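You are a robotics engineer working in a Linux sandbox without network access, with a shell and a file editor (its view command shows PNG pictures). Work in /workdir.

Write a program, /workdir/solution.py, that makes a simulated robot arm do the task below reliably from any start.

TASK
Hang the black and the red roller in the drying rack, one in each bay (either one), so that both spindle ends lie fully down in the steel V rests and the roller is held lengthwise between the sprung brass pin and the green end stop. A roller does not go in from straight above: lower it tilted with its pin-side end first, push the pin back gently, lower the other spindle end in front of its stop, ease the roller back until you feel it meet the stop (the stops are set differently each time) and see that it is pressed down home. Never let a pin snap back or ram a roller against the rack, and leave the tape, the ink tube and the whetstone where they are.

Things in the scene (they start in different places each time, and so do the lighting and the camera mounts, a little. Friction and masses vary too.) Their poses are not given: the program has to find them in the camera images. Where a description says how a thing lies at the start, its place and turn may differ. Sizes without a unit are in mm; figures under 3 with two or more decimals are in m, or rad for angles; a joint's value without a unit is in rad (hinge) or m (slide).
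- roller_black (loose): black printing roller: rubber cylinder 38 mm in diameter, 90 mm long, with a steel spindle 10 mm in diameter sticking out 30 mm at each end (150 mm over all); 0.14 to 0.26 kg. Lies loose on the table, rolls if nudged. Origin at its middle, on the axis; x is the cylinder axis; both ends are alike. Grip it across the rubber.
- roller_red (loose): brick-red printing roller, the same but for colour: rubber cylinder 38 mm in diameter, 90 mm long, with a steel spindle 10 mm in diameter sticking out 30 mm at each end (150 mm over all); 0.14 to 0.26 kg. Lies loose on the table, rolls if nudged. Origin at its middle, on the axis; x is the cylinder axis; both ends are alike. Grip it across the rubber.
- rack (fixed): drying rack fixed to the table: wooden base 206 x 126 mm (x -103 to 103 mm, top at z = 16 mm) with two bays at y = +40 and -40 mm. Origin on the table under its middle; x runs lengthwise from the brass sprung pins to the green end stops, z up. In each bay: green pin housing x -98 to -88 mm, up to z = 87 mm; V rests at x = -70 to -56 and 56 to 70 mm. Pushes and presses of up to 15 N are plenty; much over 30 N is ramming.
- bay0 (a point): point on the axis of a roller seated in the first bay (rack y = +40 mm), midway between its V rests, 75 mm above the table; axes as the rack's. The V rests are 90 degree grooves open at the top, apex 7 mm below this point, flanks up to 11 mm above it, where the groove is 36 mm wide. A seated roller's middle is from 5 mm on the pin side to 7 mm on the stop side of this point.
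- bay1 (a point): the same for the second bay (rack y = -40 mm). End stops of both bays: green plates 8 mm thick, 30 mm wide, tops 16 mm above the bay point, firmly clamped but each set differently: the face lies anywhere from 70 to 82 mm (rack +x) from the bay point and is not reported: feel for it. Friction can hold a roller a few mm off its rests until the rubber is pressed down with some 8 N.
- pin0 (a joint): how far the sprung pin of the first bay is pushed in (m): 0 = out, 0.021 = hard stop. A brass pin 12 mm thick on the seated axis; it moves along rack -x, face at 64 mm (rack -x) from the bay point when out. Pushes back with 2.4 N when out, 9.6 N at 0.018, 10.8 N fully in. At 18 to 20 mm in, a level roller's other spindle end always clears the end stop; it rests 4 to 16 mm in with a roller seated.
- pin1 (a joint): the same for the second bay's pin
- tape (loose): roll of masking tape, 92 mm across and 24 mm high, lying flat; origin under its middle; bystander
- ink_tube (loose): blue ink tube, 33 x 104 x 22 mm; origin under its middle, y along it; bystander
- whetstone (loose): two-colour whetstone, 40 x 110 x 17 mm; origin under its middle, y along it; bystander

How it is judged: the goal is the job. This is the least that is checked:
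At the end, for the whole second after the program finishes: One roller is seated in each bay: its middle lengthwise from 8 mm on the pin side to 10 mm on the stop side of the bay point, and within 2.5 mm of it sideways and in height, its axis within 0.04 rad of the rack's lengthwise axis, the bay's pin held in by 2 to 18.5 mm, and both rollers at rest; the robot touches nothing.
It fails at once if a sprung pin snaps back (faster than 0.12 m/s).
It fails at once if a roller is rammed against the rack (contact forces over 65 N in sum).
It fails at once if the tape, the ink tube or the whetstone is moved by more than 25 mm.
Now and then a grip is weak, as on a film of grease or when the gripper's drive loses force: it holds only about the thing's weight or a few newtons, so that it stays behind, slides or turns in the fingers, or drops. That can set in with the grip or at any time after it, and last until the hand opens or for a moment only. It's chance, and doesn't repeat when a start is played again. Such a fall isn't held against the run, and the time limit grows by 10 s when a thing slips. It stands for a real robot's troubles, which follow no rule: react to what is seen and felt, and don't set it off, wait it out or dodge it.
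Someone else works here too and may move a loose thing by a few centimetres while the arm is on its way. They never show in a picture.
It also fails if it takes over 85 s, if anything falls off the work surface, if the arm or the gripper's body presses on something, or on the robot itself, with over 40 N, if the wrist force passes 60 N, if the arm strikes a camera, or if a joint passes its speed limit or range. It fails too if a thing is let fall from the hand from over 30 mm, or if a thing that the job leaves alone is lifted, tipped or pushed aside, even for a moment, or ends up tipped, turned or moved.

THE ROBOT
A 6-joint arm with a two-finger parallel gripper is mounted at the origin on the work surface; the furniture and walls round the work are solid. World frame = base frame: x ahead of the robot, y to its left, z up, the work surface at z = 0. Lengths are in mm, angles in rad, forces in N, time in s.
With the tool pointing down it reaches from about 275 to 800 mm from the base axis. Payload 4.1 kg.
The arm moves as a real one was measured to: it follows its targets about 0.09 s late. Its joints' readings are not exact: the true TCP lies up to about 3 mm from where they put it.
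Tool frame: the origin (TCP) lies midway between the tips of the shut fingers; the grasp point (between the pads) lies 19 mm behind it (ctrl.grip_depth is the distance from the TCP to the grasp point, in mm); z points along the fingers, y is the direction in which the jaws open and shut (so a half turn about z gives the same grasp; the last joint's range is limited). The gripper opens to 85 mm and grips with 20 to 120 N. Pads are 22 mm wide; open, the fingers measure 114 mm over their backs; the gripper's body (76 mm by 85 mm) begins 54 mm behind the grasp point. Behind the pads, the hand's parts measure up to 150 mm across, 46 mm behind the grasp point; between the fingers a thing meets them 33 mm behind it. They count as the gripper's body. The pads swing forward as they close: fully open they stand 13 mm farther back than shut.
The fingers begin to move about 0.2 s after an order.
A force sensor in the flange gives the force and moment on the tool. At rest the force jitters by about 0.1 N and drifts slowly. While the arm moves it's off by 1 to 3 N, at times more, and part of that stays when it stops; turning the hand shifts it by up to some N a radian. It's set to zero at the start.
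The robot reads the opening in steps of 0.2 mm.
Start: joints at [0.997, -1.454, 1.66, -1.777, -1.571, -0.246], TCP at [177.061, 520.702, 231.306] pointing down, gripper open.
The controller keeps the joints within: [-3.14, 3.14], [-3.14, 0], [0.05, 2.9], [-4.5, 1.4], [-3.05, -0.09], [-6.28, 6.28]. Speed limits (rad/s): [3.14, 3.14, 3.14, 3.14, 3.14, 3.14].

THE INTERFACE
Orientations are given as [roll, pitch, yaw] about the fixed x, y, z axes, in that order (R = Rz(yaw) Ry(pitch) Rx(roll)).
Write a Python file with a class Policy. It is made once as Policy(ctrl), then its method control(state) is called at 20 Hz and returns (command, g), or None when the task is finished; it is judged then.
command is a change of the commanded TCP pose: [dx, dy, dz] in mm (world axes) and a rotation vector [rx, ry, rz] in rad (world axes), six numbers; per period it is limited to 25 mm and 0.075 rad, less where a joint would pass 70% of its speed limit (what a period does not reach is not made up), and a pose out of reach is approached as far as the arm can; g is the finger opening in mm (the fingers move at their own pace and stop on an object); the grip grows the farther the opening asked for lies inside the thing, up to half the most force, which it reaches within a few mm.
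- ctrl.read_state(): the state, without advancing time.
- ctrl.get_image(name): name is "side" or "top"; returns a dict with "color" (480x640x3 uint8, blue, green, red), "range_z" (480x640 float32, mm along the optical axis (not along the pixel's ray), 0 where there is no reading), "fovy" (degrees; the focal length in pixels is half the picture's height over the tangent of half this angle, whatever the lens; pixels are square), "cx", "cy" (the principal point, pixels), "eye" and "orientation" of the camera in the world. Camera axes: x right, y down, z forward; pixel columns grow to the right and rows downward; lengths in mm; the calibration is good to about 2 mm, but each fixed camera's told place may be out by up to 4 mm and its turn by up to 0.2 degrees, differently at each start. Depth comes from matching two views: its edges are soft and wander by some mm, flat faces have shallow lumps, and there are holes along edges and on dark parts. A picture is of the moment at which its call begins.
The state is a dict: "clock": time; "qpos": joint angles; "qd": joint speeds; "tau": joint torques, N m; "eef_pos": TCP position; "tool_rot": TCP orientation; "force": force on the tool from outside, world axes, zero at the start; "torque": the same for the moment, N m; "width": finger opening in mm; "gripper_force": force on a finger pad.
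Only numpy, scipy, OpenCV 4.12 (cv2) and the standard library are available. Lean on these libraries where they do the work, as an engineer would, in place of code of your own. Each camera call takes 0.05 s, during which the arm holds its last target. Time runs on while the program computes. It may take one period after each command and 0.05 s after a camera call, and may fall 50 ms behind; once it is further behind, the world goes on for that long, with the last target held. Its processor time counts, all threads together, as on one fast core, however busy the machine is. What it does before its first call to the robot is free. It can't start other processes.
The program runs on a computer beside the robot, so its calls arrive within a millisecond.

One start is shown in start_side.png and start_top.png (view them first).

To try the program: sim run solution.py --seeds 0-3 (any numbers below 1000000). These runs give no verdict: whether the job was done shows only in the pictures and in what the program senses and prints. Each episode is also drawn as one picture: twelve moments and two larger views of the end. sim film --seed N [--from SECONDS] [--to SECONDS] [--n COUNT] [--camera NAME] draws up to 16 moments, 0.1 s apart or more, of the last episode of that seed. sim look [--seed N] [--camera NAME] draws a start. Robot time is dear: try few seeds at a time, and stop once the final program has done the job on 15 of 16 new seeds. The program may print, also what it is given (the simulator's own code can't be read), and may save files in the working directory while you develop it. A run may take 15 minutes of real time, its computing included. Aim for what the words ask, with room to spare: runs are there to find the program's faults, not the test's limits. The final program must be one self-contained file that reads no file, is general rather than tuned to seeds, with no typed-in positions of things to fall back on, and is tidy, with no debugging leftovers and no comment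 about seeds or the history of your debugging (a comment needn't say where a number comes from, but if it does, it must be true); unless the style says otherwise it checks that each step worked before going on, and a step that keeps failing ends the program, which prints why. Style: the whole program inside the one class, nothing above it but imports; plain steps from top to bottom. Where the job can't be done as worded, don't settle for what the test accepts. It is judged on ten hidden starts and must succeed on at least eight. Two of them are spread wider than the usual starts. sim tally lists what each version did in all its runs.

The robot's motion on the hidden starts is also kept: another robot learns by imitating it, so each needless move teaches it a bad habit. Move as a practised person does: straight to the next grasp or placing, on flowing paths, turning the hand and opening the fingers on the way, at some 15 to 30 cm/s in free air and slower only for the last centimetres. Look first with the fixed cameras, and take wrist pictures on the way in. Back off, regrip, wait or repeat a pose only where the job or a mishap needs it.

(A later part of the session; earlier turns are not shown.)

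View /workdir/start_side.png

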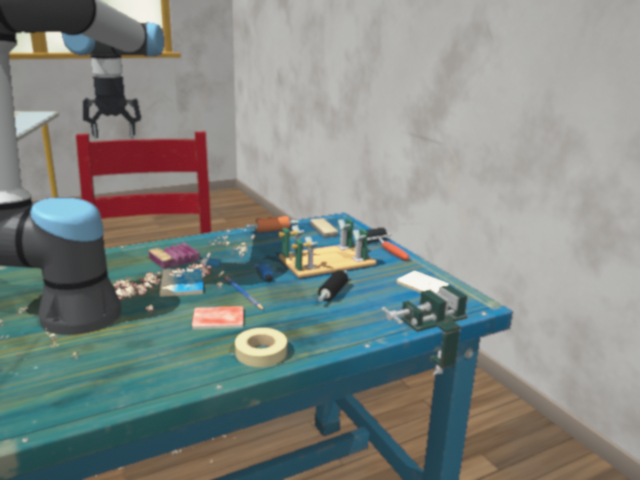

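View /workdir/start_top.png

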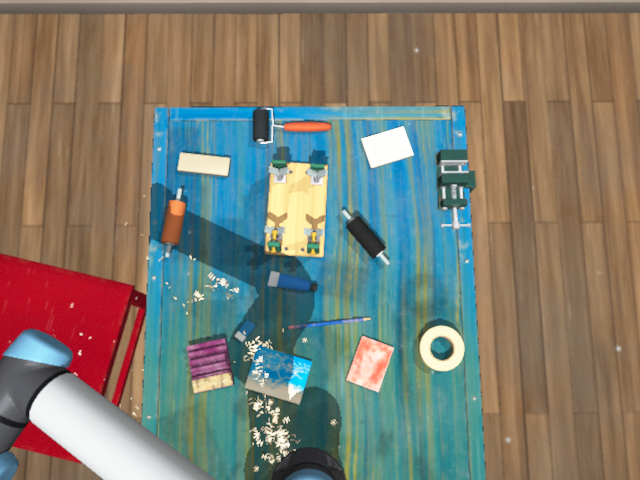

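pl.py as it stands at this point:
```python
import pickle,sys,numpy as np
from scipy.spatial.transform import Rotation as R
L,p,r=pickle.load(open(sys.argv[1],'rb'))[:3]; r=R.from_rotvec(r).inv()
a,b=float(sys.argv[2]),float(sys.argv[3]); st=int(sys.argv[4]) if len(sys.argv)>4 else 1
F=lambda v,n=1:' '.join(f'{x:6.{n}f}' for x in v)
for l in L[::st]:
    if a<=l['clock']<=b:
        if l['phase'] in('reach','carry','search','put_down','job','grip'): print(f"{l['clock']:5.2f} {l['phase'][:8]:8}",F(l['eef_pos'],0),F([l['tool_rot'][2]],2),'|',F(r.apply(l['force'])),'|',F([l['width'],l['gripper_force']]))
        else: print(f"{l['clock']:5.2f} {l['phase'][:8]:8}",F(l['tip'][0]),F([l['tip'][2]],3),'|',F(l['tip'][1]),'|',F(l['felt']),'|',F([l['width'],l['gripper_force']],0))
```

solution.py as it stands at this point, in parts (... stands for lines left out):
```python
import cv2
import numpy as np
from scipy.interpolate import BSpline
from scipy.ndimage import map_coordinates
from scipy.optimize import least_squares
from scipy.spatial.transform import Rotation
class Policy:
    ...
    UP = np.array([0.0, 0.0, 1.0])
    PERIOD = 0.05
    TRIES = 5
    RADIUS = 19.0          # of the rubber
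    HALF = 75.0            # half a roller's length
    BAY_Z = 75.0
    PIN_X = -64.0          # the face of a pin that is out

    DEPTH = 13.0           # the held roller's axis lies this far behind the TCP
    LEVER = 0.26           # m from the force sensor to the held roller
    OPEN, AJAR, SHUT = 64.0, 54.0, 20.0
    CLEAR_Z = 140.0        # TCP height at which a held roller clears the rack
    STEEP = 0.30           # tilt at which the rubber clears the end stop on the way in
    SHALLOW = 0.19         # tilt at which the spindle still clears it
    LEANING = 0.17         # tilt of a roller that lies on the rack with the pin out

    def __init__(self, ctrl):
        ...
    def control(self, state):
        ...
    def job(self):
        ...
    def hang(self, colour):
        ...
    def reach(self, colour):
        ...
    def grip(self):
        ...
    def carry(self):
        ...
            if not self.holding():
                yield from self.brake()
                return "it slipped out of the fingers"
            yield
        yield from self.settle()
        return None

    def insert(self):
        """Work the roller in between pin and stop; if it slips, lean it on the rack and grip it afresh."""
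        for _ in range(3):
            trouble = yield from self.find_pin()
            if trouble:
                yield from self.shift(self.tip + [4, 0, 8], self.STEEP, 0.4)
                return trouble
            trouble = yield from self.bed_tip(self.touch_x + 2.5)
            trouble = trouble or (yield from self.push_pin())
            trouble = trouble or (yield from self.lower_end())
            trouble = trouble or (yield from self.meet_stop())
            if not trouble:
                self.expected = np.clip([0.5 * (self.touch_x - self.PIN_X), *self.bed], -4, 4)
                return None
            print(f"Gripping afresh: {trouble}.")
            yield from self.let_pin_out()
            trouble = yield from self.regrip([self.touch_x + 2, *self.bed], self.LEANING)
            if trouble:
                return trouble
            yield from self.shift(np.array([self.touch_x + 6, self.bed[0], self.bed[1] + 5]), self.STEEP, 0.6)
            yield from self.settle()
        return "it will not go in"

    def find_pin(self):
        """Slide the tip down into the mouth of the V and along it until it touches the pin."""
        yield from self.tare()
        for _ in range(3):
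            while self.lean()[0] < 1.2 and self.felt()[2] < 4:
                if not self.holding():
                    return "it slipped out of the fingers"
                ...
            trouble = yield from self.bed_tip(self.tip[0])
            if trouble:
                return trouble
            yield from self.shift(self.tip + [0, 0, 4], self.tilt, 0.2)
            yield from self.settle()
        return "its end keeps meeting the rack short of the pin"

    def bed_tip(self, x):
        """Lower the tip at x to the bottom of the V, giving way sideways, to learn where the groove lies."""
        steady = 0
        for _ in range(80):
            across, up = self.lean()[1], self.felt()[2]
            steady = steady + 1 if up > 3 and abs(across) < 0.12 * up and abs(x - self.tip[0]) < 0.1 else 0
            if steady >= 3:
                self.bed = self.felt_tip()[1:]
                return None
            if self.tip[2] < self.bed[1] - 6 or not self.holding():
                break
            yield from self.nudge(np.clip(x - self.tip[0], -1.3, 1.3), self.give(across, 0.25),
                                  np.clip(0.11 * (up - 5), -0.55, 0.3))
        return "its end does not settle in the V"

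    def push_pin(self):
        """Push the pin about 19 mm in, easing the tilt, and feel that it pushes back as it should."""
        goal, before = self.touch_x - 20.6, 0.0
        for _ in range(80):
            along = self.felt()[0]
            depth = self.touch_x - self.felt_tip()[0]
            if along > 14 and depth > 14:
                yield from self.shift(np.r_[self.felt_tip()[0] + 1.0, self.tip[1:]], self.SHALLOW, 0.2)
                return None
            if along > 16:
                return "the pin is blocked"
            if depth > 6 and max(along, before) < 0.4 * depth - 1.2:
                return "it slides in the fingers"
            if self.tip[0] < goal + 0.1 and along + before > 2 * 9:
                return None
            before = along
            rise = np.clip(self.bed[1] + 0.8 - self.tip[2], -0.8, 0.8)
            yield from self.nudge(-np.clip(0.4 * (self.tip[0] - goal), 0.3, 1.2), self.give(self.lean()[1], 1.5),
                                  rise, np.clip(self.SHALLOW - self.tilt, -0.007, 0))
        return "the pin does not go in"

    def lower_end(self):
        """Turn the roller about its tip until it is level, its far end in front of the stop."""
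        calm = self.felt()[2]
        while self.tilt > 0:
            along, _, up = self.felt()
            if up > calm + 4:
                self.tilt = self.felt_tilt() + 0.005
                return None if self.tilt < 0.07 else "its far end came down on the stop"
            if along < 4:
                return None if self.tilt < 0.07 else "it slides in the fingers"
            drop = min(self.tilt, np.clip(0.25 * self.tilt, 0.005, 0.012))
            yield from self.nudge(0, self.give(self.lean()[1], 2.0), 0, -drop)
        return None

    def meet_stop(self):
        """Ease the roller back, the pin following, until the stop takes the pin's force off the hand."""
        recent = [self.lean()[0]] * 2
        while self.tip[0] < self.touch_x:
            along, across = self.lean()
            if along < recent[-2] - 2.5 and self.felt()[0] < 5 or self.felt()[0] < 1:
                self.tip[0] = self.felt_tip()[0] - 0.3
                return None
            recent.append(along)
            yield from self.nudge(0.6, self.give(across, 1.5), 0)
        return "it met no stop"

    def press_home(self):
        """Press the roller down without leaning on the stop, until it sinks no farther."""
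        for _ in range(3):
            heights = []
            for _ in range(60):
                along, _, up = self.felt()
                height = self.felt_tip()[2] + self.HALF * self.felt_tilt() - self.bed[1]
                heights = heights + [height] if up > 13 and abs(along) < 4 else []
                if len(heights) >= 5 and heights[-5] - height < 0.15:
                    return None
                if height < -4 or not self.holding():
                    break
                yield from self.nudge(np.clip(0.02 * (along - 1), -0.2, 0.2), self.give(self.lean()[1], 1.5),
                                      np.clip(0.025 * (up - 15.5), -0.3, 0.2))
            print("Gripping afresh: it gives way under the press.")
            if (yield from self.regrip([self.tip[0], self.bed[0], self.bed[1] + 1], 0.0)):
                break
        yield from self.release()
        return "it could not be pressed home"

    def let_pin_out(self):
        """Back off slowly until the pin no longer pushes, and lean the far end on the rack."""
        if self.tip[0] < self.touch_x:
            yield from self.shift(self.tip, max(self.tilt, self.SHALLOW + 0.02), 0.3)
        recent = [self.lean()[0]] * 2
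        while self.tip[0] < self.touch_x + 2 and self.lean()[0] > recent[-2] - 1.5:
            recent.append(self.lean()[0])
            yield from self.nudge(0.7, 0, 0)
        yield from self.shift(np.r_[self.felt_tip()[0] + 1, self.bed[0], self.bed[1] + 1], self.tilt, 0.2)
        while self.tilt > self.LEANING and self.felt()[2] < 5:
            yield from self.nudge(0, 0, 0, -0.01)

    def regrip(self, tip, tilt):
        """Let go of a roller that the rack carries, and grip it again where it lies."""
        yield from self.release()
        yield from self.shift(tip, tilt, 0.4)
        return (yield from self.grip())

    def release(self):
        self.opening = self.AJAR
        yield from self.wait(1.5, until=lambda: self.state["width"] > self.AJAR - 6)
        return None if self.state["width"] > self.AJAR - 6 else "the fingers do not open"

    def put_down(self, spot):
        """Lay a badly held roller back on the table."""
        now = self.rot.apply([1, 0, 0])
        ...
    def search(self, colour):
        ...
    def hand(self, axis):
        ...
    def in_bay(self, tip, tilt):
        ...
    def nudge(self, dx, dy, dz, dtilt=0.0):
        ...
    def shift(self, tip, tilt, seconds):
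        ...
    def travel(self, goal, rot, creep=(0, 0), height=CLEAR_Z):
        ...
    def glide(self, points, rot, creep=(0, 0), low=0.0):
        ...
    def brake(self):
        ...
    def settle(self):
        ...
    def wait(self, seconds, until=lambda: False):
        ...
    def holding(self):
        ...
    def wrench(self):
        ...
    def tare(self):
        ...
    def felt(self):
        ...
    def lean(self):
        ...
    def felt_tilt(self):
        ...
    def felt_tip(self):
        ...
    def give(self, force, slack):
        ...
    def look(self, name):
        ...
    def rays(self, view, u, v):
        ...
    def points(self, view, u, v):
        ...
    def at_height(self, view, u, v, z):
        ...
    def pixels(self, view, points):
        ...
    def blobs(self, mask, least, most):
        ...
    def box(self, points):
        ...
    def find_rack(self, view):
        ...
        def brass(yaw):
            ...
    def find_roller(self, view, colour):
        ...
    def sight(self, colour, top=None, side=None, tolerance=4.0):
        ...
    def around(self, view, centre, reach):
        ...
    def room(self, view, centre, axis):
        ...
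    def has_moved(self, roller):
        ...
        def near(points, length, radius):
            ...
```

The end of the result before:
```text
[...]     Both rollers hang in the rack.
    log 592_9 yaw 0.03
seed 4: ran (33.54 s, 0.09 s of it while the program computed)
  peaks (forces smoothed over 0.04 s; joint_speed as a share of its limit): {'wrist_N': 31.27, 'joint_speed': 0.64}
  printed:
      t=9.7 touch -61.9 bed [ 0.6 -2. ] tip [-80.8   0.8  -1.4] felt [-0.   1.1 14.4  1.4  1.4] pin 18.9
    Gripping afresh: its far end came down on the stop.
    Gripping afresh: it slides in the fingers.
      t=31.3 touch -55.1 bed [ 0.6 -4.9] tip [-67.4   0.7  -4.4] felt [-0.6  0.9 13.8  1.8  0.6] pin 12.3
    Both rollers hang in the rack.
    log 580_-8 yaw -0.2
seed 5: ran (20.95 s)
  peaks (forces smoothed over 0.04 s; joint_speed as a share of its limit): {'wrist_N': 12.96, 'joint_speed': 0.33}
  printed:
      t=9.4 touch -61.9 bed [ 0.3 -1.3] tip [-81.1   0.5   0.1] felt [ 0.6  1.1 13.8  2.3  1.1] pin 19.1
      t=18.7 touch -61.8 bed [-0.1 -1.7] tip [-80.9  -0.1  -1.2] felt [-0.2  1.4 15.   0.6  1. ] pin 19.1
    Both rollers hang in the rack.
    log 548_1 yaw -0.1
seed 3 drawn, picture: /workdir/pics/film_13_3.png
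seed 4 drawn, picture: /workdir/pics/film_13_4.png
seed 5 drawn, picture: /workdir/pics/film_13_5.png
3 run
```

```bash
cd /workdir; python3 pl.py logs/L548_1.pkl 5.6 9.9; echo; python3 pl.py logs/L580_-8.pkl 15 32 2
```

```text
 5.60 find_pin  -55.4    0.0    9.0  0.300 |  -54.0    0.0   12.6 |    0.6   -0.4    0.0    0.1   -0.2 |     36     60
 5.65 find_pin  -56.0    0.0    7.5  0.300 |  -54.7    0.0   11.1 |   -0.6   -0.5   -0.2   -0.0   -0.2 |     36     60
 5.70 find_pin  -56.6    0.0    6.0  0.300 |  -55.2    0.0    9.7 |    0.5   -0.5    0.1    0.1   -0.2 |     36     60
 5.75 find_pin  -57.2    0.0    4.5  0.300 |  -55.8    0.0    8.1 |    0.3    0.2    0.6    0.0   -0.0 |     36     60
 5.80 find_pin  -57.8    0.0    4.0  0.300 |  -56.4    0.0    6.6 |   -0.4   -0.6    0.6   -0.1   -0.3 |     36     60
 5.85 find_pin  -58.8    0.0    4.0  0.300 |  -57.1    0.0    5.2 |    0.1   -0.6    1.0   -0.2   -0.1 |     36     60
 5.90 find_pin  -59.8    0.0    4.0  0.300 |  -57.7   -0.0    4.3 |   -0.1    0.0    0.3   -0.0   -0.0 |     36     60
 5.95 find_pin  -60.8    0.0    4.0  0.300 |  -58.5   -0.0    3.9 |   -0.3    0.3    0.4   -0.0    0.1 |     36     60
 6.00 find_pin  -61.8    0.0    4.0  0.300 |  -59.5    0.0    3.8 |   -0.1    0.3    0.7   -0.1    0.2 |     36     60
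 6.05 find_pin  -62.8    0.0    4.0  0.300 |  -60.4    0.0    3.8 |    0.6    0.5    0.1    0.1    0.1 |     36     60
 6.10 find_pin  -63.8    0.0    4.0  0.300 |  -61.4    0.0    3.8 |   -0.3    0.3    0.4   -0.0   -0.0 |     36     60
 6.15 find_pin  -63.8    0.0    3.8  0.300 |  -62.3    0.0    3.8 |    2.6    0.1    0.8    2.7   -0.1 |     36     60
 6.20 find_pin  -63.8    0.0    3.8  0.300 |  -63.1   -0.0    3.9 |    2.1   -0.1    0.4    2.8   -0.1 |     36     60
 6.25 find_pin  -63.8    0.0    3.8  0.300 |  -63.5   -0.0    3.9 |    2.9    0.1    0.2    3.0   -0.1 |     36     60
 6.30 bed_tip   -62.5    0.0    3.3  0.300 |  -63.7    0.0    3.9 |    2.8   -0.1    0.5    3.2   -0.1 |     36     60
 6.35 bed_tip   -61.2    0.0    2.9  0.300 |  -63.6    0.0    3.8 |    2.3   -0.2    0.5    2.5   -0.1 |     36     60
 6.40 bed_tip   -59.9    0.0    2.4  0.300 |  -62.9    0.1    3.6 |    1.8    0.5    0.8    2.3    0.1 |     36     60
 6.45 bed_tip   -59.4    0.0    1.9  0.300 |  -61.8    0.0    3.1 |   -0.5    0.3    0.4   -0.1    0.0 |     36     60
 6.50 bed_tip   -59.4    0.0    1.4  0.300 |  -60.8    0.0    2.5 |    0.5    0.6    0.2    0.1    0.1 |     36     60
 6.55 bed_tip   -59.4    0.0    0.9  0.300 |  -60.0    0.0    2.0 |   -0.1    0.2    0.5    0.1    0.1 |     36     60
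 6.60 bed_tip   -59.4    0.0    0.3  0.300 |  -59.7    0.0    1.4 |   -0.2    0.3    0.1    0.0    0.0 |     36     60
 6.65 bed_tip   -59.4    0.0   -0.1  0.300 |  -59.6    0.0    0.9 |    0.2    0.1    0.9    0.0    0.1 |     36     60
 6.70 bed_tip   -59.4    0.0   -0.5  0.300 |  -59.6    0.0    0.5 |    0.2    0.5    2.0    0.2    0.4 |     36     60
 6.75 bed_tip   -59.4    0.1   -0.7  0.300 |  -59.5    0.1    0.1 |    0.5    0.1    2.6    0.3    0.7 |     36     60
 6.80 bed_tip   -59.4    0.1   -0.9  0.300 |  -59.5    0.1   -0.3 |    0.2    0.5    3.1    0.5    0.8 |     36     60
 6.85 bed_tip   -59.4    0.2   -1.1  0.300 |  -59.4    0.1   -0.6 |    0.7    0.8    3.4    0.5    0.8 |     36     60
 6.90 bed_tip   -59.4    0.2   -1.2  0.300 |  -59.4    0.2   -0.8 |    0.2    0.7    3.8    0.5    0.7 |     36     60
 6.95 bed_tip   -59.4    0.3   -1.3  0.300 |  -59.4    0.2   -0.9 |    0.7    0.9    4.2    0.7    0.7 |     36     60
 7.00 bed_tip   -59.4    0.3   -1.4  0.300 |  -59.3    0.2   -1.1 |    0.5    0.7    4.3    0.7    0.5 |     36     60
 7.05 bed_tip   -59.4    0.3   -1.5  0.300 |  -59.3    0.3   -1.2 |    0.3    0.1    4.4    0.7    0.3 |     36     60
 7.10 push_pin  -60.6    0.3   -0.7  0.293 |  -59.3    0.3   -1.3 |    0.6    0.3    4.6    0.7    0.4 |     36     60
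 7.15 push_pin  -61.8    0.3   -0.5  0.286 |  -59.4    0.3   -1.2 |    1.7    0.4    4.6    2.2    0.4 |     36     60
 7.20 push_pin  -63.0    0.3   -0.5  0.279 |  -60.0    0.3   -0.9 |    1.9    0.7    4.3    2.8    0.7 |     36     60
 7.25 push_pin  -64.2    0.3   -0.5  0.272 |  -61.0    0.3   -0.5 |    1.6   -0.1    3.9    2.1    0.4 |     36     60
 7.30 push_pin  -65.4    0.3   -0.5  0.265 |  -62.0    0.3   -0.3 |    4.3    0.2    3.1    5.1    0.5 |     36     60
 7.35 push_pin  -66.6    0.3   -0.5  0.258 |  -63.1    0.3   -0.2 |    4.9    0.6    3.0    5.5    0.5 |     36     60
 7.40 push_pin  -67.8    0.3   -0.5  0.251 |  -64.2    0.3   -0.2 |    5.9   -0.1    3.1    6.2    0.5 |     36     60
 7.45 push_pin  -69.0    0.3   -0.5  0.244 |  -65.4    0.3   -0.1 |    5.6    0.2    2.9    6.6    0.5 |     36     60
 7.50 push_pin  -70.2    0.3   -0.5  0.237 |  -66.5    0.3   -0.1 |    7.4    0.9    3.2    7.4    0.7 |     36     60
 7.55 push_pin  -71.4    0.3   -0.5  0.230 |  -67.7    0.3   -0.1 |    7.0    0.9    2.9    7.9    0.7 |     36     60
 7.60 push_pin  -72.6    0.3   -0.5  0.223 |  -68.8    0.3   -0.1 |    7.8    0.6    2.4    8.5    0.6 |     36     60
 7.65 push_pin  -73.8    0.3   -0.5  0.216 |  -70.0    0.3   -0.0 |    6.8    0.5    2.4    7.4    0.3 |     36     60
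 7.70 push_pin  -75.0    0.3   -0.5  0.209 |  -71.3    0.2   -0.1 |    6.6   -0.2    2.0    7.2    0.2 |     36     60
 7.75 push_pin  -76.2    0.3   -0.5  0.202 |  -72.5    0.2   -0.2 |    6.7    0.4    2.0    7.4    0.2 |     36     60
 7.80 push_pin  -77.4    0.3   -0.5  0.195 |  -73.7    0.2   -0.2 |    6.8    0.4    2.3    7.8    0.2 |     36     60
 7.85 push_pin  -78.6    0.3   -0.5  0.190 |  -74.9    0.2   -0.2 |    7.7   -0.3    1.2    8.4   -0.0 |     36     60
 7.90 push_pin  -79.8    0.3   -0.5  0.190 |  -76.1    0.2   -0.1 |    8.3    0.5    1.9    8.9    0.1 |     36     60
 7.95 push_pin  -80.9    0.3   -0.5  0.190 |  -77.2    0.2   -0.1 |    8.6    0.6    1.6    9.4    0.2 |     36     60
 8.00 push_pin  -81.5    0.3   -0.5  0.190 |  -78.3    0.2   -0.1 |    9.6    0.5    1.4   10.0    0.1 |     36     60
 8.05 push_pin  -81.9    0.3   -0.5  0.190 |  -79.4    0.2   -0.1 |    9.8    0.1    1.8   10.3   -0.2 |     36     60
 8.10 push_pin  -82.2    0.3   -0.5  0.190 |  -80.2    0.2   -0.1 |    9.7    0.4    2.0   10.5   -0.3 |     36     60
 8.15 push_pin  -82.5    0.3   -0.5  0.190 |  -80.8    0.2   -0.0 |    9.9    0.1    2.2   10.7   -0.1 |     36     60
 8.20 lower_en  -82.5    0.3   -0.5  0.178 |  -81.2    0.2   -0.0 |    9.7    0.2    2.1   10.9   -0.3 |     36     60
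 8.25 lower_en  -82.5    0.3   -0.5  0.166 |  -81.5    0.2   -0.0 |    9.5    0.3    2.5   10.9   -0.4 |     36     60
 8.30 lower_en  -82.5    0.3   -0.5  0.154 |  -81.7    0.2   -0.0 |   10.1    0.2    2.2   11.1   -0.2 |     36     60
 8.35 lower_en  -82.5    0.3   -0.5  0.142 |  -81.7    0.2   -0.1 |   10.4    0.3    2.0   10.9    0.0 |     36     60
 8.40 lower_en  -82.5    0.3   -0.5  0.130 |  -81.7    0.2   -0.1 |   10.6    0.4    1.1   11.2    0.0 |     36     60
 8.45 lower_en  -82.5    0.3   -0.5  0.118 |  -81.7    0.2   -0.1 |   10.4    0.6    1.3   11.2    0.2 |     36     60
 8.50 lower_en  -82.5    0.3   -0.5  0.106 |  -81.7    0.2   -0.1 |   10.4    0.6    1.4   11.3    0.1 |     36     60
 8.55 lower_en  -82.5    0.3   -0.5  0.094 |  -81.7    0.2   -0.1 |   10.4    0.8    1.3   11.3    0.2 |     36     60
 8.60 lower_en  -82.5    0.3   -0.5  0.082 |  -81.7    0.2   -0.1 |   10.1    0.9    1.4   11.3    0.1 |     36     60
 8.65 lower_en  -82.5    0.3   -0.5  0.070 |  -81.7    0.2   -0.1 |   10.7    0.6    1.2   11.6    0.1 |     36     60
 8.70 lower_en  -82.5    0.3   -0.5  0.058 |  -81.7    0.2   -0.2 |   11.0   -0.0    1.1   11.5    0.1 |     36     60
 8.75 lower_en  -82.5    0.3   -0.5  0.046 |  -81.7    0.2   -0.2 |   10.5    0.1    0.8   11.5    0.1 |     36     60
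 8.80 lower_en  -82.5    0.3   -0.5  0.034 |  -81.7    0.2   -0.2 |   10.2    0.4    1.0   11.6    0.2 |     36     60
 8.85 lower_en  -82.5    0.3   -0.5  0.026 |  -81.7    0.2   -0.2 |   10.2   -0.2    1.4   11.7    0.2 |     36     60
 8.90 lower_en  -82.5    0.3   -0.5  0.019 |  -81.6    0.2   -0.2 |   10.4    0.2    1.4   11.8    0.3 |     36     60
 8.95 lower_en  -82.5    0.3   -0.5  0.014 |  -81.6    0.2   -0.1 |    9.6    0.9    2.0   11.5    0.5 |     36     60
 9.00 lower_en  -82.5    0.3   -0.5  0.009 |  -81.6    0.2   -0.1 |   10.1    0.7    2.3   11.7    0.7 |     36     60
 9.05 lower_en  -82.5    0.3   -0.5  0.004 |  -81.6    0.2   -0.1 |   10.0    1.1    2.9   11.7    0.9 |     36     60
 9.10 lower_en  -82.5    0.3   -0.5  0.000 |  -81.6    0.2   -0.1 |    9.9    1.0    3.5   11.8    0.9 |     36     60
 9.15 meet_sto  -81.9    0.3   -0.5  0.000 |  -81.6    0.3   -0.1 |    9.8    1.7    6.1   11.3    1.3 |     36     60
 9.20 meet_sto  -81.3    0.3   -0.5  0.000 |  -81.5    0.3    0.1 |    5.9    2.0   11.0    7.1    1.6 |     36     61
 9.25 press_ho  -81.6    0.3   -0.5  0.000 |  -81.3    0.3    0.1 |    1.1    2.4   13.7    2.6    2.0 |     36     61
 9.30 press_ho  -81.7    0.4   -0.5  0.000 |  -81.1    0.4    0.1 |   -1.0    2.4   14.8    0.5    2.2 |     36     62
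 9.35 press_ho  -81.7    0.4   -0.5  0.000 |  -81.0    0.5    0.1 |   -0.3    1.8   14.9    1.0    1.6 |     36     62
 9.40 press_ho  -81.7    0.4   -0.6  0.000 |  -81.1    0.5    0.1 |    0.6    1.3   14.0    2.0    1.2 |     36     62
 9.45 release   -81.7    0.4   -0.6  0.000 |  -81.1    0.5    0.1 |    0.6    1.1   13.8    2.3    1.1 |     36     62
 9.50 release   -81.7    0.4   -0.6  0.000 |  -81.0    0.5    0.1 |    0.7    1.0   14.1    2.2    1.1 |     36     62
 9.55 release   -81.7    0.4   -0.6  0.000 |  -81.0    0.5    0.1 |    0.5    1.4   14.3    2.2    1.1 |     36     62
 9.60 release   -81.7    0.4   -0.6  0.000 |  -81.1    0.5    0.1 |    1.1    1.1   14.4    2.2    1.1 |     36     62
 9.65 release   -81.7    0.4   -0.6  0.000 |  -81.0    0.5    0.1 |    0.9    1.1   14.5    2.3    1.1 |     36     62
 9.70 release   -81.7    0.4   -0.6  0.000 |  -81.3    0.4   -0.2 |    0.8    0.1    3.0    2.4   -0.1 |     42      0
 9.75 reach       545     42     62  -0.10 |    3.0   -1.0    0.5 |   49.5    0.0
 9.80 reach       545     42     62  -0.10 |    3.4   -0.8    0.3 |   53.7    0.0
 9.85 reach       545     42     62  -0.10 |    3.2   -0.9    0.1 |   54.1    0.0
 9.90 reach       545     42     65  -0.10 |    2.8   -0.4   -0.9 |   54.1    0.0

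15.09 carry       572    -88    130   3.02 |    3.9    0.4   -2.8 |   36.2   60.1
15.19 carry       583    -69    123   2.97 |    4.8    2.0   -2.1 |   36.2   60.1
15.29 carry       591    -58    114   2.95 |    4.1    1.9   -1.4 |   36.2   60.1
15.39 carry       594    -52    105   2.94 |    4.2    1.0   -1.7 |   36.2   60.1
15.49 settle    -52.0    0.6   13.0  0.300 |  -52.3    0.5   15.2 |    0.1    0.3   -1.5   -0.3    0.1 |     36     60
15.59 tare      -52.0    0.6   13.0  0.300 |  -52.3    0.6   12.9 |    0.2   -0.1   -1.2   -0.3   -0.0 |     36     60
15.69 find_pin  -52.6    0.6   11.5  0.300 |  -52.2    0.6   12.7 |   -0.3   -0.0    0.3    0.0   -0.0 |     36     60
15.79 find_pin  -53.8    0.6    8.5  0.300 |  -52.4    0.5   11.9 |   -0.2   -0.3    1.1    0.2   -0.0 |     36     60
15.89 find_pin  -55.0    0.6    5.5  0.300 |  -53.6    0.6    9.1 |    0.2   -0.5    0.2    0.1    0.0 |     36     60
15.99 find_pin  -56.2    0.6    2.5  0.300 |  -54.8    0.6    6.1 |   -0.3    0.1   -0.8   -0.1    0.0 |     36     60
16.09 find_pin  -57.8    0.6    2.0  0.300 |  -56.0    0.6    3.2 |    0.0   -0.3   -1.0   -0.0   -0.0 |     36     60
16.19 find_pin  -59.8    0.6    2.0  0.300 |  -57.5    0.6    1.9 |   -0.7   -0.3   -0.6   -0.1    0.1 |     36     60
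16.29 find_pin  -61.8    0.6    2.0  0.300 |  -59.4    0.6    1.8 |   -0.9   -1.0   -0.9   -0.1    0.0 |     36     60
16.39 find_pin  -63.8    0.6    2.0  0.300 |  -61.4    0.6    1.8 |   -0.1   -0.4   -0.3    0.0   -0.0 |     36     60
16.49 find_pin  -64.8    0.6    1.8  0.300 |  -63.3    0.6    1.8 |    2.8   -0.3    0.5    2.9    0.1 |     36     60
16.59 find_pin  -64.8    0.6    1.8  0.300 |  -64.6    0.6    1.9 |    3.3    0.2   -0.2    3.1   -0.0 |     36     60
16.69 bed_tip   -62.2    0.6    0.8  0.300 |  -64.6    0.6    1.8 |    2.3    0.3    0.6    2.6   -0.0 |     36     60
16.79 bed_tip   -60.4    0.6   -0.3  0.300 |  -62.9    0.6    1.1 |   -0.4   -0.1   -0.2   -0.0   -0.1 |     36     60
16.89 bed_tip   -60.4    0.6   -1.4  0.300 |  -61.1    0.6   -0.2 |   -0.4   -0.4   -0.5    0.1   -0.0 |     36     60
16.99 bed_tip   -60.4    0.6   -2.5  0.300 |  -60.6    0.6   -1.3 |   -0.6   -0.4    0.2    0.2   -0.2 |     36     60
17.09 bed_tip   -60.4    0.6   -3.5  0.300 |  -60.6    0.6   -2.3 |   -0.3   -0.1    0.4    0.4   -0.3 |     36     59
17.19 bed_tip   -60.4    0.6   -4.5  0.300 |  -60.6    0.6   -3.4 |   -0.2   -0.6    0.4    0.3   -0.3 |     36     52
17.29 bed_tip   -60.4    0.6   -5.5  0.300 |  -60.6    0.6   -4.4 |   -0.2   -0.5    0.5    0.3   -0.3 |     36     49
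17.39 bed_tip   -60.4    0.6   -6.5  0.300 |  -60.6    0.6   -5.4 |    0.2    0.0    0.5    0.3   -0.2 |     36     48
17.49 bed_tip   -60.4    0.6   -6.7  0.300 |  -60.4    0.6   -6.2 |   -1.3    0.9    5.4   -0.0    0.3 |     36     48
17.59 push_pin  -61.6    0.6   -5.8  0.293 |  -60.3    0.6   -6.5 |   -1.7    1.3    6.3    0.1    0.7 |     36     49
17.69 push_pin  -64.0    0.6   -5.7  0.279 |  -61.1    0.7   -6.0 |    4.8    1.1    1.1    4.5    0.5 |     36     48
17.79 push_pin  -66.4    0.6   -5.7  0.265 |  -63.2    0.6   -5.6 |    3.1    0.8    1.7    3.3    0.2 |     36     47
17.89 push_pin  -68.8    0.6   -5.7  0.251 |  -65.5    0.6   -5.5 |    2.7    0.8    2.4    3.5    0.2 |     36     47
17.99 push_pin  -71.2    0.6   -5.7  0.237 |  -67.7    0.6   -5.4 |    6.5    0.3    3.3    7.3   -0.0 |     36     64
18.09 push_pin  -73.6    0.6   -5.7  0.223 |  -69.5    0.5   -4.9 |    9.3   -0.1    8.1   11.2    0.2 |     36     64
18.19 push_pin  -76.0    0.6   -5.7  0.209 |  -71.3    0.5   -4.4 |   11.5   -0.0   12.9   15.2    0.4 |     36     65
18.29 push_pin  -78.4    0.6   -5.7  0.195 |  -73.1    0.4   -3.9 |   12.4    0.4   17.0   18.1    0.6 |     36     65
18.39 push_pin  -80.8    0.6   -5.7  0.190 |  -75.8    0.4   -4.0 |    7.8   -1.4   -3.2    7.9   -0.6 |     36     63
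18.49 push_pin  -82.6    0.6   -5.7  0.190 |  -79.5    0.4   -5.3 |    8.2   -1.3    0.3    9.1   -1.3 |     36     64
18.59 push_pin  -83.3    0.6   -5.7  0.190 |  -81.4    0.4   -5.3 |    8.7   -2.0    0.1    9.7   -1.8 |     36     64
18.69 lower_en  -83.6    0.6   -5.7  0.178 |  -82.3    0.4   -5.3 |    9.1   -1.9    0.4   10.1   -1.5 |     36     64
18.79 lower_en  -83.6    0.6   -5.7  0.154 |  -82.9    0.4   -5.3 |    8.6   -1.1    0.6   10.2   -1.3 |     36     64
18.89 lower_en  -83.6    0.6   -5.7  0.130 |  -82.9    0.4   -5.4 |    9.2   -1.8    1.2   10.0   -1.0 |     36     64
18.99 lower_en  -83.6    0.6   -5.7  0.106 |  -82.8    0.4   -5.3 |    8.2   -0.6    2.7    9.3   -0.3 |     36     64
19.09 let_pin_  -83.6    0.6   -5.7  0.158 |  -82.4    0.6   -4.7 |    0.9    3.8   11.7    2.6    3.9 |     36     65
19.19 let_pin_  -83.6    0.6   -5.7  0.184 |  -82.6    0.5   -5.3 |    9.3   -0.4    0.3   10.5   -0.8 |     36     64
19.29 let_pin_  -83.6    0.6   -5.7  0.210 |  -82.8    0.4   -5.3 |   10.3   -0.8   -0.2   10.3   -0.7 |     36     64
19.39 let_pin_  -82.2    0.6   -5.7  0.210 |  -82.8    0.4   -5.3 |    8.6   -0.9    0.9    9.9   -1.0 |     36     64
19.49 let_pin_  -80.8    0.6   -5.7  0.210 |  -81.9    0.4   -5.3 |    8.8   -0.8    0.6    9.4   -0.8 |     36     64
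19.59 let_pin_  -79.4    0.6   -5.7  0.210 |  -80.5    0.5   -5.3 |    8.2    0.5    0.2    8.9   -0.2 |     36     64
19.69 let_pin_  -78.0    0.6   -5.7  0.210 |  -79.2    0.4   -5.4 |    7.6   -0.1    0.6    8.3   -0.1 |     36     64
19.79 let_pin_  -76.6    0.6   -5.7  0.210 |  -77.8    0.5   -5.4 |    6.5    0.2    0.7    7.7   -0.1 |     36     64
19.89 let_pin_  -75.2    0.6   -5.7  0.210 |  -76.5    0.5   -5.4 |    5.9    0.4    1.1    7.2   -0.1 |     36     64
19.99 let_pin_  -74.4    0.6   -5.6  0.210 |  -75.1    0.5   -5.5 |    3.6    0.3    1.9    4.6   -0.0 |     36     64
20.09 let_pin_  -74.2    0.6   -5.5  0.210 |  -74.6    0.5   -5.5 |   -9.7   -0.7    9.9   -6.4   -0.7 |     36     65
20.19 release   -74.1    0.6   -5.5  0.210 |  -74.6    0.5   -5.4 |  -11.3   -0.8    9.7   -7.8   -1.2 |     36     65
20.29 release   -74.1    0.6   -5.5  0.210 |  -74.6    0.5   -5.4 |  -11.8   -1.1    9.6   -8.4   -1.5 |     36     65
20.39 release   -74.1    0.6   -5.5  0.210 |  -74.6    0.5   -5.4 |  -11.8   -1.1    9.9   -8.5   -1.4 |     36     65
20.49 regrip    -72.5    0.6   -5.6  0.205 |  -74.2    0.6   -5.4 |   -0.1    0.6    2.2    1.3    0.2 |     49      0
20.59 regrip    -69.2    0.6   -5.8  0.195 |  -73.2    0.7   -5.5 |   -0.2    0.0    2.2    1.1    0.0 |     54      0
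20.69 regrip    -65.9    0.6   -6.1  0.185 |  -70.1    0.6   -5.7 |   -0.1    0.4    2.3    1.3    0.0 |     54      0
20.79 regrip    -62.6    0.6   -6.3  0.175 |  -66.8    0.6   -6.0 |   -0.7   -0.2    2.3    1.4    0.0 |     54      0
20.89 grip        584    -49     69   2.94 |    3.8    0.7    0.5 |   54.1    0.0
20.99 grip        587    -49     69   2.94 |    3.7    0.9    0.5 |   54.1    0.0
21.09 grip        587    -49     68   2.94 |    3.1    0.8    0.4 |   54.1    0.0
21.19 grip        587    -49     68   2.94 |    2.7    1.0    0.5 |   40.8    0.0
21.29 job         587    -49     68   2.94 |    3.7    0.9   -2.9 |   36.4   60.2
21.39 job         587    -49     70   2.94 |    3.8   -0.1   -5.6 |   36.2   60.5
21.49 job         587    -50     72   2.94 |    4.5    0.4   -5.7 |   36.2   60.5
21.59 job         589    -50     75   2.94 |    8.2    0.4   -2.6 |   36.2   60.5
21.69 job         589    -50     78   2.94 |    8.4    0.1   -3.5 |   36.2   60.4
21.79 job         590    -50     80   2.94 |    9.0    0.4   -4.1 |   36.2   60.5
21.89 settle    -56.9    0.6   -1.5  0.300 |  -57.1    0.6   -1.9 |    3.9   -0.1   -2.7    4.9   -0.2 |     36     60
21.99 tare      -56.9    0.6   -1.5  0.300 |  -56.9    0.6   -1.6 |    4.4    0.0   -2.9    4.9   -0.1 |     36     60
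22.09 find_pin  -57.5    0.6   -2.5  0.300 |  -56.9    0.6   -1.6 |    0.2   -0.1   -0.1    0.0    0.0 |     36     60
22.19 find_pin  -59.5    0.6   -2.5  0.300 |  -57.2    0.6   -2.0 |    1.0    0.4    1.1    0.7    0.1 |     36     60
22.29 find_pin  -61.5    0.6   -2.5  0.300 |  -58.8    0.6   -2.4 |    1.6    0.1    1.6    1.2   -0.1 |     36     60
22.39 find_pin  -61.2    0.6   -2.4  0.300 |  -60.5    0.5   -2.4 |    1.8    0.2    2.1    1.6   -0.3 |     36     60
22.49 bed_tip   -59.9    0.6   -2.7  0.300 |  -60.9    0.5   -2.3 |    1.8    0.4    2.0    1.9    0.0 |     36     60
22.59 bed_tip   -57.3    0.6   -3.5  0.300 |  -60.1    0.6   -2.5 |    1.0    0.2    1.9    1.1    0.2 |     36     61
22.69 bed_tip   -56.8    0.6   -4.0  0.300 |  -57.8    0.6   -3.1 |    0.6    0.4    2.5    0.5    0.4 |     36     61
22.79 bed_tip   -56.8    0.6   -4.4  0.300 |  -56.6    0.6   -3.8 |   -0.1    0.6    3.7   -0.0    0.3 |     36     61
22.89 push_pin  -58.0    0.6   -3.7  0.293 |  -56.5    0.6   -4.2 |    0.1   -0.1    4.5   -0.2    0.3 |     36     61
22.99 push_pin  -60.4    0.6   -3.4  0.279 |  -57.3    0.6   -3.9 |    0.5    0.4    3.8    0.6    0.1 |     36     61
23.09 push_pin  -62.8    0.6   -3.4  0.265 |  -59.4    0.6   -3.3 |    1.2   -0.4    3.3    1.6   -0.0 |     36     61
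23.19 push_pin  -65.2    0.6   -3.4  0.251 |  -61.7    0.6   -3.2 |    2.1   -0.3    2.7    2.5   -0.2 |     36     61
23.29 push_pin  -67.6    0.6   -3.4  0.237 |  -64.0    0.5   -3.2 |    2.7   -0.2    2.8    3.6   -0.3 |     36     61
23.39 push_pin  -70.0    0.6   -3.4  0.223 |  -66.3    0.5   -3.1 |    4.2   -1.1    1.7    4.5   -0.4 |     36     61
23.49 push_pin  -72.4    0.6   -3.4  0.209 |  -68.7    0.5   -3.1 |    5.1   -0.7    1.4    5.7   -0.6 |     36     61
23.59 push_pin  -74.8    0.6   -3.4  0.195 |  -71.0    0.5   -3.1 |    5.9   -0.8    0.9    6.6   -0.6 |     36     61
23.69 push_pin  -77.2    0.6   -3.4  0.190 |  -73.1    0.5   -3.0 |   14.8   -1.1    0.8   16.2   -0.4 |     36     61
23.79 push_pin  -74.8    0.6   -3.4  0.190 |  -73.8    0.4   -2.2 |   28.4   -0.3    0.2   29.8    0.6 |     36     61
23.89 push_pin  -72.5    0.6   -3.4  0.190 |  -73.3    0.4   -2.3 |   14.0   -0.1    1.3   15.9   -0.1 |     36     61
23.99 let_pin_  -72.5    0.6   -3.4  0.197 |  -72.4    0.5   -3.0 |    2.1    0.0    3.5    2.8    0.2 |     36     60
24.09 let_pin_  -72.5    0.6   -3.4  0.203 |  -72.0    0.5   -3.2 |    0.8   -0.5    4.5    2.0   -0.2 |     36     60
24.19 let_pin_  -72.5    0.6   -3.4  0.210 |  -72.0    0.5   -3.1 |    1.8   -0.7    4.3    2.3   -0.4 |     36     60
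24.29 let_pin_  -71.1    0.6   -3.4  0.210 |  -71.9    0.5   -3.1 |    1.0   -0.8    4.3    1.8   -0.6 |     36     60
24.39 let_pin_  -69.7    0.6   -3.4  0.210 |  -71.0    0.6   -3.1 |    0.5   -0.1    3.7    1.5   -0.2 |     36     60
24.49 let_pin_  -68.3    0.6   -3.4  0.210 |  -69.7    0.6   -3.2 |    0.3    0.1    3.4    1.0    0.1 |     36     60
24.59 let_pin_  -66.9    0.6   -3.4  0.210 |  -68.3    0.6   -3.2 |   -0.3    0.3    3.9    0.4    0.2 |     36     60
24.69 let_pin_  -65.5    0.6   -3.4  0.210 |  -67.0    0.6   -3.2 |   -0.5    0.8    4.1   -0.1    0.3 |     36     60
24.79 let_pin_  -64.1    0.6   -3.4  0.210 |  -65.6    0.6   -3.2 |   -0.9    0.3    4.3   -0.6    0.3 |     36     60
24.89 let_pin_  -62.7    0.6   -3.4  0.210 |  -64.3    0.6   -3.3 |   -2.0    0.3    3.8   -1.1    0.3 |     36     60
24.99 let_pin_  -62.0    0.6   -3.3  0.210 |  -63.0    0.6   -3.3 |   -5.7   -0.1    5.0   -4.6    0.2 |     36     60
25.09 let_pin_  -62.0    0.6   -3.2  0.210 |  -62.5    0.6   -3.5 |  -12.6   -0.2    8.5  -10.5   -0.3 |     36     61
25.19 release   -62.0    0.6   -3.2  0.210 |  -62.4    0.6   -3.4 |  -11.9   -0.1    7.2  -10.1   -0.3 |     36     61
25.29 release   -62.0    0.6   -3.2  0.210 |  -62.4    0.6   -3.4 |  -11.5   -0.4    6.7   -9.8   -0.2 |     36     61
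25.39 release   -62.0    0.6   -3.2  0.210 |  -62.4    0.6   -3.4 |  -11.8   -0.4    6.4   -9.7   -0.3 |     36     61
25.49 regrip    -61.4    0.6   -3.3  0.205 |  -62.0    0.6   -3.2 |   -4.9   -0.0    5.1   -3.6    0.1 |     49      0
25.59 regrip    -60.2    0.6   -3.5  0.195 |  -61.6    0.6   -3.2 |   -5.1    0.5    4.9   -3.7    0.2 |     54      0
25.69 regrip    -59.0    0.6   -3.8  0.185 |  -60.5    0.6   -3.4 |   -4.3    0.3    5.2   -3.5    0.1 |     54      0
25.79 regrip    -57.9    0.6   -4.0  0.175 |  -59.4    0.6   -3.7 |   -4.7    0.1    5.3   -3.4    0.2 |     54      0
25.89 grip        590    -50     72   2.94 |    4.5    0.8    1.4 |   54.1    0.0
25.99 grip        590    -50     71   2.94 |    3.8    1.2    0.8 |   54.1    0.0
26.09 grip        590    -50     71   2.94 |    4.1    1.4    0.5 |   54.1    0.0
26.19 grip        590    -50     71   2.94 |    4.2    1.4    0.5 |   40.8    0.0
26.29 job         590    -50     71   2.94 |    3.0    0.9   -1.3 |   36.4   59.9
26.39 job         591    -50     72   2.94 |    1.9    0.9   -4.2 |   36.4   60.2
26.49 job         591    -50     75   2.94 |    4.9    0.9   -3.2 |   36.4   60.2
26.59 job         592    -50     77   2.94 |    4.3    0.7   -2.0 |   36.4   60.3
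26.69 job         592    -50     80   2.94 |    3.7    0.9   -2.0 |   36.4   60.3
26.79 job         593    -51     82   2.94 |    3.5    1.0   -1.8 |   36.4   60.3
26.89 settle    -53.3    0.6    0.8  0.300 |  -53.7    0.6    0.3 |   -5.9    0.8    2.9   -5.0    0.2 |     36     60
26.99 tare      -53.3    0.6    0.8  0.300 |  -53.6    0.6    0.6 |   -5.4    0.2    2.6   -5.0    0.1 |     36     60
27.09 find_pin  -53.9    0.6   -0.2  0.300 |  -53.5    0.6    0.6 |    0.0   -0.1    0.1   -0.1    0.0 |     36     60
27.19 find_pin  -55.9    0.6   -0.2  0.300 |  -53.8    0.6    0.1 |    0.5    0.5    0.3    0.2    0.0 |     36     60
27.29 find_pin  -57.0    0.6   -0.4  0.300 |  -55.5    0.6   -0.4 |    2.9    0.2    0.6    2.4    0.1 |     36     60
27.39 find_pin  -57.0    0.6   -0.4  0.300 |  -56.7    0.6   -0.3 |    3.6    0.1    1.4    3.1   -0.0 |     36     60
27.49 bed_tip   -54.4    0.6   -1.1  0.300 |  -56.8    0.6   -0.4 |    2.9    0.1    1.6    2.5   -0.0 |     36     60
27.59 bed_tip   -52.6    0.6   -2.0  0.300 |  -55.1    0.6   -1.0 |    0.2    0.0    0.7   -0.0    0.1 |     36     60
27.69 bed_tip   -52.6    0.6   -2.9  0.300 |  -53.3    0.6   -1.9 |    0.8   -0.5    0.8    0.3   -0.0 |     36     60
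27.79 bed_tip   -52.6    0.6   -4.0  0.300 |  -52.9    0.6   -2.9 |    0.7   -0.4    0.1    0.1   -0.0 |     36     60
27.89 bed_tip   -52.6    0.6   -4.6  0.300 |  -52.8    0.6   -3.8 |    0.6    0.0    2.3    0.4    0.2 |     36     60
27.99 bed_tip   -52.6    0.6   -5.0  0.300 |  -52.7    0.6   -4.5 |    0.7   -0.5    3.4    0.8    0.2 |     36     60
28.09 push_pin  -53.8    0.6   -4.4  0.293 |  -52.6    0.6   -4.9 |    0.8   -0.1    4.1    0.9    0.2 |     36     60
28.19 push_pin  -56.2    0.6   -4.1  0.279 |  -53.3    0.6   -4.6 |    2.9   -0.1    3.2    2.5    0.3 |     36     60
28.29 push_pin  -58.6    0.6   -4.1  0.265 |  -55.4    0.6   -4.0 |    5.5   -0.2    2.5    4.8    0.2 |     36     60
28.39 push_pin  -61.0    0.6   -4.1  0.251 |  -57.6    0.6   -3.9 |    5.9   -0.9    3.1    5.5    0.1 |     36     60
28.49 push_pin  -63.4    0.6   -4.1  0.237 |  -59.9    0.6   -3.8 |    7.1   -0.8    1.7    6.6   -0.0 |     36     60
28.59 push_pin  -65.8    0.6   -4.1  0.223 |  -62.2    0.5   -3.8 |    7.8   -0.4    2.1    7.7   -0.1 |     36     60
28.69 push_pin  -68.2    0.6   -4.1  0.209 |  -64.6    0.5   -3.8 |    7.4   -1.0    1.8    7.2   -0.2 |     36     60
28.79 push_pin  -70.6    0.6   -4.1  0.195 |  -67.0    0.5   -3.8 |    8.1   -0.2    0.5    7.8   -0.4 |     36     60
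28.89 push_pin  -73.0    0.6   -4.1  0.190 |  -69.4    0.5   -3.8 |    8.2   -1.0    0.7    8.8   -0.6 |     36     60
28.99 push_pin  -74.8    0.6   -4.1  0.190 |  -71.6    0.4   -3.8 |    9.0   -0.3    0.5    9.7   -0.6 |     36     60
29.09 push_pin  -75.5    0.6   -4.1  0.190 |  -73.6    0.4   -3.7 |   10.3   -0.3    0.4   10.4   -1.1 |     36     60
29.19 lower_en  -75.8    0.6   -4.1  0.178 |  -74.5    0.4   -3.7 |   10.4   -0.8    0.4   10.8   -1.1 |     36     60
29.29 lower_en  -75.8    0.6   -4.1  0.154 |  -75.1    0.5   -3.7 |   10.8   -1.1    0.2   10.9   -1.0 |     36     60
29.39 lower_en  -75.8    0.6   -4.1  0.130 |  -75.0    0.5   -3.8 |   10.3   -0.6    0.1   10.8   -0.8 |     36     60
29.49 lower_en  -75.8    0.6   -4.1  0.106 |  -75.0    0.5   -3.8 |    9.7   -0.7   -1.1   10.8   -0.7 |     36     60
29.59 lower_en  -75.8    0.6   -4.1  0.082 |  -75.0    0.5   -3.8 |    9.6   -1.5   -1.0   11.1   -0.8 |     36     60
29.69 lower_en  -75.8    0.6   -4.1  0.058 |  -75.1    0.5   -3.9 |   10.6   -1.3   -1.5   11.3   -0.8 |     36     60
29.79 lower_en  -75.8    0.6   -4.1  0.034 |  -75.1    0.5   -3.9 |   10.5   -0.8   -1.3   11.5   -0.6 |     36     60
29.89 lower_en  -75.8    0.6   -4.1  0.019 |  -75.1    0.5   -3.9 |   10.0   -1.2   -0.4   11.4   -0.1 |     36     60
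29.99 meet_sto  -75.2    0.6   -4.1  0.031 |  -75.0    0.6   -3.8 |    6.4    1.0    6.7    8.1    1.4 |     36     61
30.09 meet_sto  -74.0    0.7   -4.1  0.031 |  -74.7    0.7   -3.9 |    6.9    0.4   -0.3    8.7    0.6 |     36     61
30.19 meet_sto  -72.8    0.7   -4.1  0.031 |  -73.9    0.7   -4.0 |    7.0   -0.1   -0.6    8.8   -0.1 |     36     60
30.29 meet_sto  -71.6    0.7   -4.1  0.031 |  -72.7    0.7   -4.0 |    6.3    0.6   -1.0    8.0    0.3 |     36     60
30.39 meet_sto  -70.4    0.7   -4.1  0.031 |  -71.6    0.7   -4.0 |    5.6    1.0   -1.1    7.3    0.6 |     36     60
30.49 meet_sto  -69.2    0.7   -4.1  0.031 |  -70.4    0.7   -4.0 |    4.9    1.4   -0.4    6.5    0.6 |     36     60
30.59 meet_sto  -68.0    0.7   -4.1  0.031 |  -69.2    0.7   -4.0 |    3.8    1.4    0.4    5.8    0.8 |     36     60
30.69 meet_sto  -66.8    0.7   -4.1  0.031 |  -68.1    0.7   -4.0 |    3.3    1.5    0.4    5.2    0.9 |     36     60
30.79 press_ho  -67.8    0.7   -4.2  0.031 |  -67.3    0.8   -4.0 |   -9.2    1.0    9.6   -6.7    0.6 |     36     61
30.89 press_ho  -68.0    0.7   -4.6  0.031 |  -67.4    0.7   -4.0 |    0.1    0.7    3.4    2.3    0.4 |     36     61
30.99 press_ho  -67.9    0.7   -5.1  0.031 |  -67.5    0.7   -4.2 |    2.9    0.8    5.6    5.2    0.5 |     36     61
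31.09 press_ho  -68.0    0.7   -5.3  0.031 |  -67.4    0.7   -4.3 |   -2.8    0.8   14.5   -0.4    0.6 |     36     62
31.19 press_ho  -68.1    0.7   -5.3  0.031 |  -67.4    0.7   -4.4 |   -2.4    0.8   14.9   -0.2    0.5 |     36     62
31.29 release   -68.2    0.7   -5.3  0.031 |  -67.4    0.7   -4.4 |   -0.6    0.9   13.8    1.8    0.6 |     36     62
31.39 release   -68.2    0.7   -5.3  0.031 |  -67.5    0.7   -4.5 |   -0.0    0.9   13.6    2.4    0.6 |     36     62
31.49 release   -68.2    0.7   -5.3  0.031 |  -67.4    0.7   -4.5 |    0.2    1.1   13.5    2.3    0.7 |     36     62
31.59 job         579    -48     59   2.94 |    4.1    0.3   -0.7 |   49.6    0.0
31.69 job         579    -48     60   2.94 |    4.2    0.3   -1.0 |   54.1    0.0
31.79 job         579    -48     67   2.94 |    3.9    0.9   -2.1 |   54.1    0.0
31.89 job         579    -48     81   2.94 |    4.6    0.8   -1.2 |   54.1    0.0
31.99 job         579    -48     99   2.94 |    5.1    0.1    0.6 |   54.1    0.0
```

```bash
cd /workdir; cat > ed.py <<'E'
s=open('solution.py').read()
def sub(name,nxt,new):
    global s
    a=s.index(f'    def {name}(self'); b=s.index(f'    def {nxt}(self'); s=s[:a]+new+s[b:]
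sub('insert','find_pin','''    def insert(self):
        """Work the roller in between pin and stop; if it slips, lean it on the rack and grip it afresh."""
        for _ in range(3):
            trouble = yield from self.find_pin()
            if trouble:
                yield from self.shift(self.tip + [4, 0, 8], self.STEEP, 0.4)
                return trouble
            trouble = yield from self.bed_tip(self.touch_x + 2.5)
            if not trouble:
                trouble = yield from self.push_pin()
                trouble = trouble or (yield from self.lower_end())
                if (yield from self.meet_stop()):
                    self.expected = np.clip([0.5 * (self.touch_x - self.PIN_X), *self.bed], -3, 3)
                    return None
            print(f"Gripping afresh: {trouble or 'it met no stop'}.")
            while self.tilt > self.LEANING and self.felt()[2] < 5:
                yield from self.nudge(0, 0, 0, -0.012)
            trouble = yield from self.regrip([self.touch_x + 2, *self.bed], self.LEANING)
            if trouble:
                return trouble
            yield from self.shift(self.tip + [4, 0, 5], self.STEEP, 0.5)
            yield from self.settle()
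        return "it will not go in"

''')
sub('bed_tip','regrip','''    def bed_tip(self, x):
        """Lower the tip at x to the bottom of the V, giving way sideways, to learn where the groove lies."""
        steady = 0
        for _ in range(80):
            across, up = self.lean()[1], self.felt()[2]
            _, y, z = self.felt_tip()
            z += up / self.GRIP_STIFFNESS
            if z < self.bed[1] - 4 or not self.holding():
                break
            steady = steady + 1 if up > 2.5 and abs(across) < 0.14 * up and abs(x - self.tip[0]) < 0.1 else 0
            if steady >= 3:
                self.bed = np.array([y, z])
                return None
            yield from self.nudge(np.clip(x - self.tip[0], -1.3, 1.3), self.give(across, 0.2),
                                  np.clip(0.16 * (up - 4.5), -0.65, 0.3))
        return "its end does not settle in the V"

    def push_pin(self):
        """Push the pin about 19 mm in, easing the tilt, and feel that it pushes back as it should."""
        goal, before = self.touch_x - 20.6, 0.0
        for _ in range(80):
            along, _, up = self.felt()
            depth = self.touch_x - self.felt_tip()[0]
            if along > 14 and depth > 14 and up < 6:
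                yield from self.shift(np.r_[self.felt_tip()[0] + 1.0, self.tip[1:]], self.tilt, 0.2)
                return None
            if along > 16:
                return "the pin is blocked"
            if depth > 6 and max(along, before) < 0.4 * depth - 1.2:
                return "it slides in the fingers"
            if self.tip[0] < goal + 0.1 and along + before > 2 * 9:
                return None
            before = along
            ahead = np.clip(min(0.5 * (self.tip[0] - goal), 0.4 * (11 - along)), 0.3, 1.5)
            rise = np.clip(self.bed[1] + self.RIDE - self.tip[2], -1.2, 1.2)
            turn = 0.01 if up > 6 and depth > 0 else np.clip(self.SHALLOW - self.tilt, -0.008, 0)
            yield from self.nudge(-ahead, self.give(self.lean()[1], 1.5), rise, turn)
        return "the pin does not go in"

    def lower_end(self):
        """Turn the roller about its tip until it is level, its far end in front of the stop."""
        calm = self.felt()[2]
        while self.tilt > 0:
            along, _, up = self.felt()
            if up > calm + 3.5:
                yield from self.shift(self.tip, self.felt_tilt() + 0.045, 0.2)
                yield from self.wait(0.1)
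                return "its far end came down early"
            if along < 4:
                return "it slides in the fingers"
            drop = min(self.tilt, np.clip(0.35 * self.tilt, 0.006, 0.016))
            yield from self.nudge(0, self.give(self.lean()[1], 2.0), 0, -drop)
        return None

    def meet_stop(self):
        """Ease the roller back, the pin following. True if it meets the stop, False if the pin runs out."""
        leans, skews, eased = [self.lean()[0]] * 2, [], None
        while self.tip[0] < self.touch_x + 3:
            (along, _, up), (lean, across), x = self.felt(), self.lean(), self.felt_tip()[0]
            if eased is None:
                skews.append(lean - along)
                self.skew = np.median(skews[-8:])
            if along < -1.5 and (up < 5 or x > self.touch_x - 17.5):
                self.tip[0] = x - 0.3
                return True
            if eased is None and lean < leans[-2] - 1.6:
                eased, self.tip[0] = x, x + 0.3
            elif eased is not None and x > eased + 1.5:
                if along < 1.5:
                    break
                eased = None
            leans.append(lean)

            # Dragging in the Vs would feel like the stop, so the roller is kept just off them.
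            dragging = up > 3.5 and (eased is None or x < self.touch_x - 17.5)
            yield from self.nudge(0.0 if dragging else 0.8 if eased is None else 0.25, self.give(across, 1.5), 0.3 * dragging)
            if self.tip[2] > self.bed[1] + 12:
                break
        return self.tilt < 0.08

    def press_home(self):
        """Press the roller down evenly, without leaning on the stop, until it sinks no farther."""
        for _ in range(4):
            heights = []
            for _ in range(80):
                (along, _, up), (lean, across) = self.felt(), self.lean()
                uneven = lean - along - self.skew
                height = self.felt_tip()[2] + self.HALF * self.felt_tilt() - self.bed[1]
                heights = heights + [height] if up > 13 and abs(along) < 4 and abs(uneven) < 2.6 else []
                if len(heights) >= 5 and heights[-5] - height < 0.15:
                    return None
                if height < -5 or not self.holding():
                    break
                turn = 0.003 * (uneven - np.clip(uneven, -1.2, 1.2))
                yield from self.nudge(np.clip(0.02 * (along - 1), -0.2, 0.2), self.give(across, 1.5),
                                      np.clip(0.035 * (up - 16), -0.4, 0.2) - self.HALF * turn, turn)
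            print("Gripping afresh: it gives way under the press.")
            if (yield from self.regrip([self.touch_x - 10, self.bed[0], self.bed[1] + 1], 0.0)):
                break
        yield from self.release()
        return "it could not be pressed home"

''')
s=s.replace("    OPEN, AJAR,","    GRIP_STIFFNESS = 2.8   # N per mm that the tip yields as the roller pitches in the pads\n    RIDE = 1.6             # the tip's height over the bottom of the V while it moves lengthwise\n    OPEN, AJAR,")
open('solution.py','w').write(s)
E
python3 ed.py; cat solution.py wrap.txt > dev.py; sim run dev.py --seeds 5-7
```

```text
seed 5: ran (22.5 s)
  peaks (forces smoothed over 0.04 s; joint_speed as a share of its limit): {'wrist_N': 16.1, 'joint_speed': 0.33}
  printed:
      t=10.4 touch -61.9 bed [0.3 0.5] tip [-68.4   0.3   0.4] felt [-0.1  0.8 15.7  1.4  0.3] pin 6.5
      t=20.2 touch -61.9 bed [-0.1  0.4] tip [-76.1  -0.2   0.6] felt [-0.1 -0.2 15.3  1.6  0.1] pin 14.2
    Both rollers hang in the rack.
    log 548_1 yaw -0.1
seed 6: ran (23.15 s)
  peaks (forces smoothed over 0.04 s; joint_speed as a share of its limit): {'wrist_N': 16.26, 'joint_speed': 0.54}
  printed:
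      t=11.1 touch -62.9 bed [-1.5 -0.6] tip [-73.2  -1.4   0.9] felt [-0.3  1.4 15.4  3.4  1.5] pin 10.3
      t=20.9 touch -61.3 bed [-0.8 -1.1] tip [-76.7  -0.8   0.1] felt [-0.6  1.1 14.2  2.   1.3] pin 15.4
    Both rollers hang in the rack.
    log 570_-40 yaw -0.07
seed 7: ran (23.65 s)
  peaks (forces smoothed over 0.04 s; joint_speed as a share of its limit): {'wrist_N': 17.34, 'joint_speed': 0.65}
  printed:
      t=10.7 touch -62.2 bed [ 0.6 -0.8] tip [-72.9   0.7   0.8] felt [ 0.2  1.7 15.7  2.4  1.2] pin 10.7
      t=21.4 touch -60.3 bed [ 0.5 -0.7] tip [-71.8   0.5   0.9] felt [ 0.9  1.  13.7  4.2  1.1] pin 11.4
    Both rollers hang in the rack.
    log 557_-29 yaw -0.13
seed 5 drawn, picture: /workdir/pics/film_16_5.png
seed 6 drawn, picture: /workdir/pics/film_16_6.png
seed 7 drawn, picture: /workdir/pics/film_16_7.png
3 run
```

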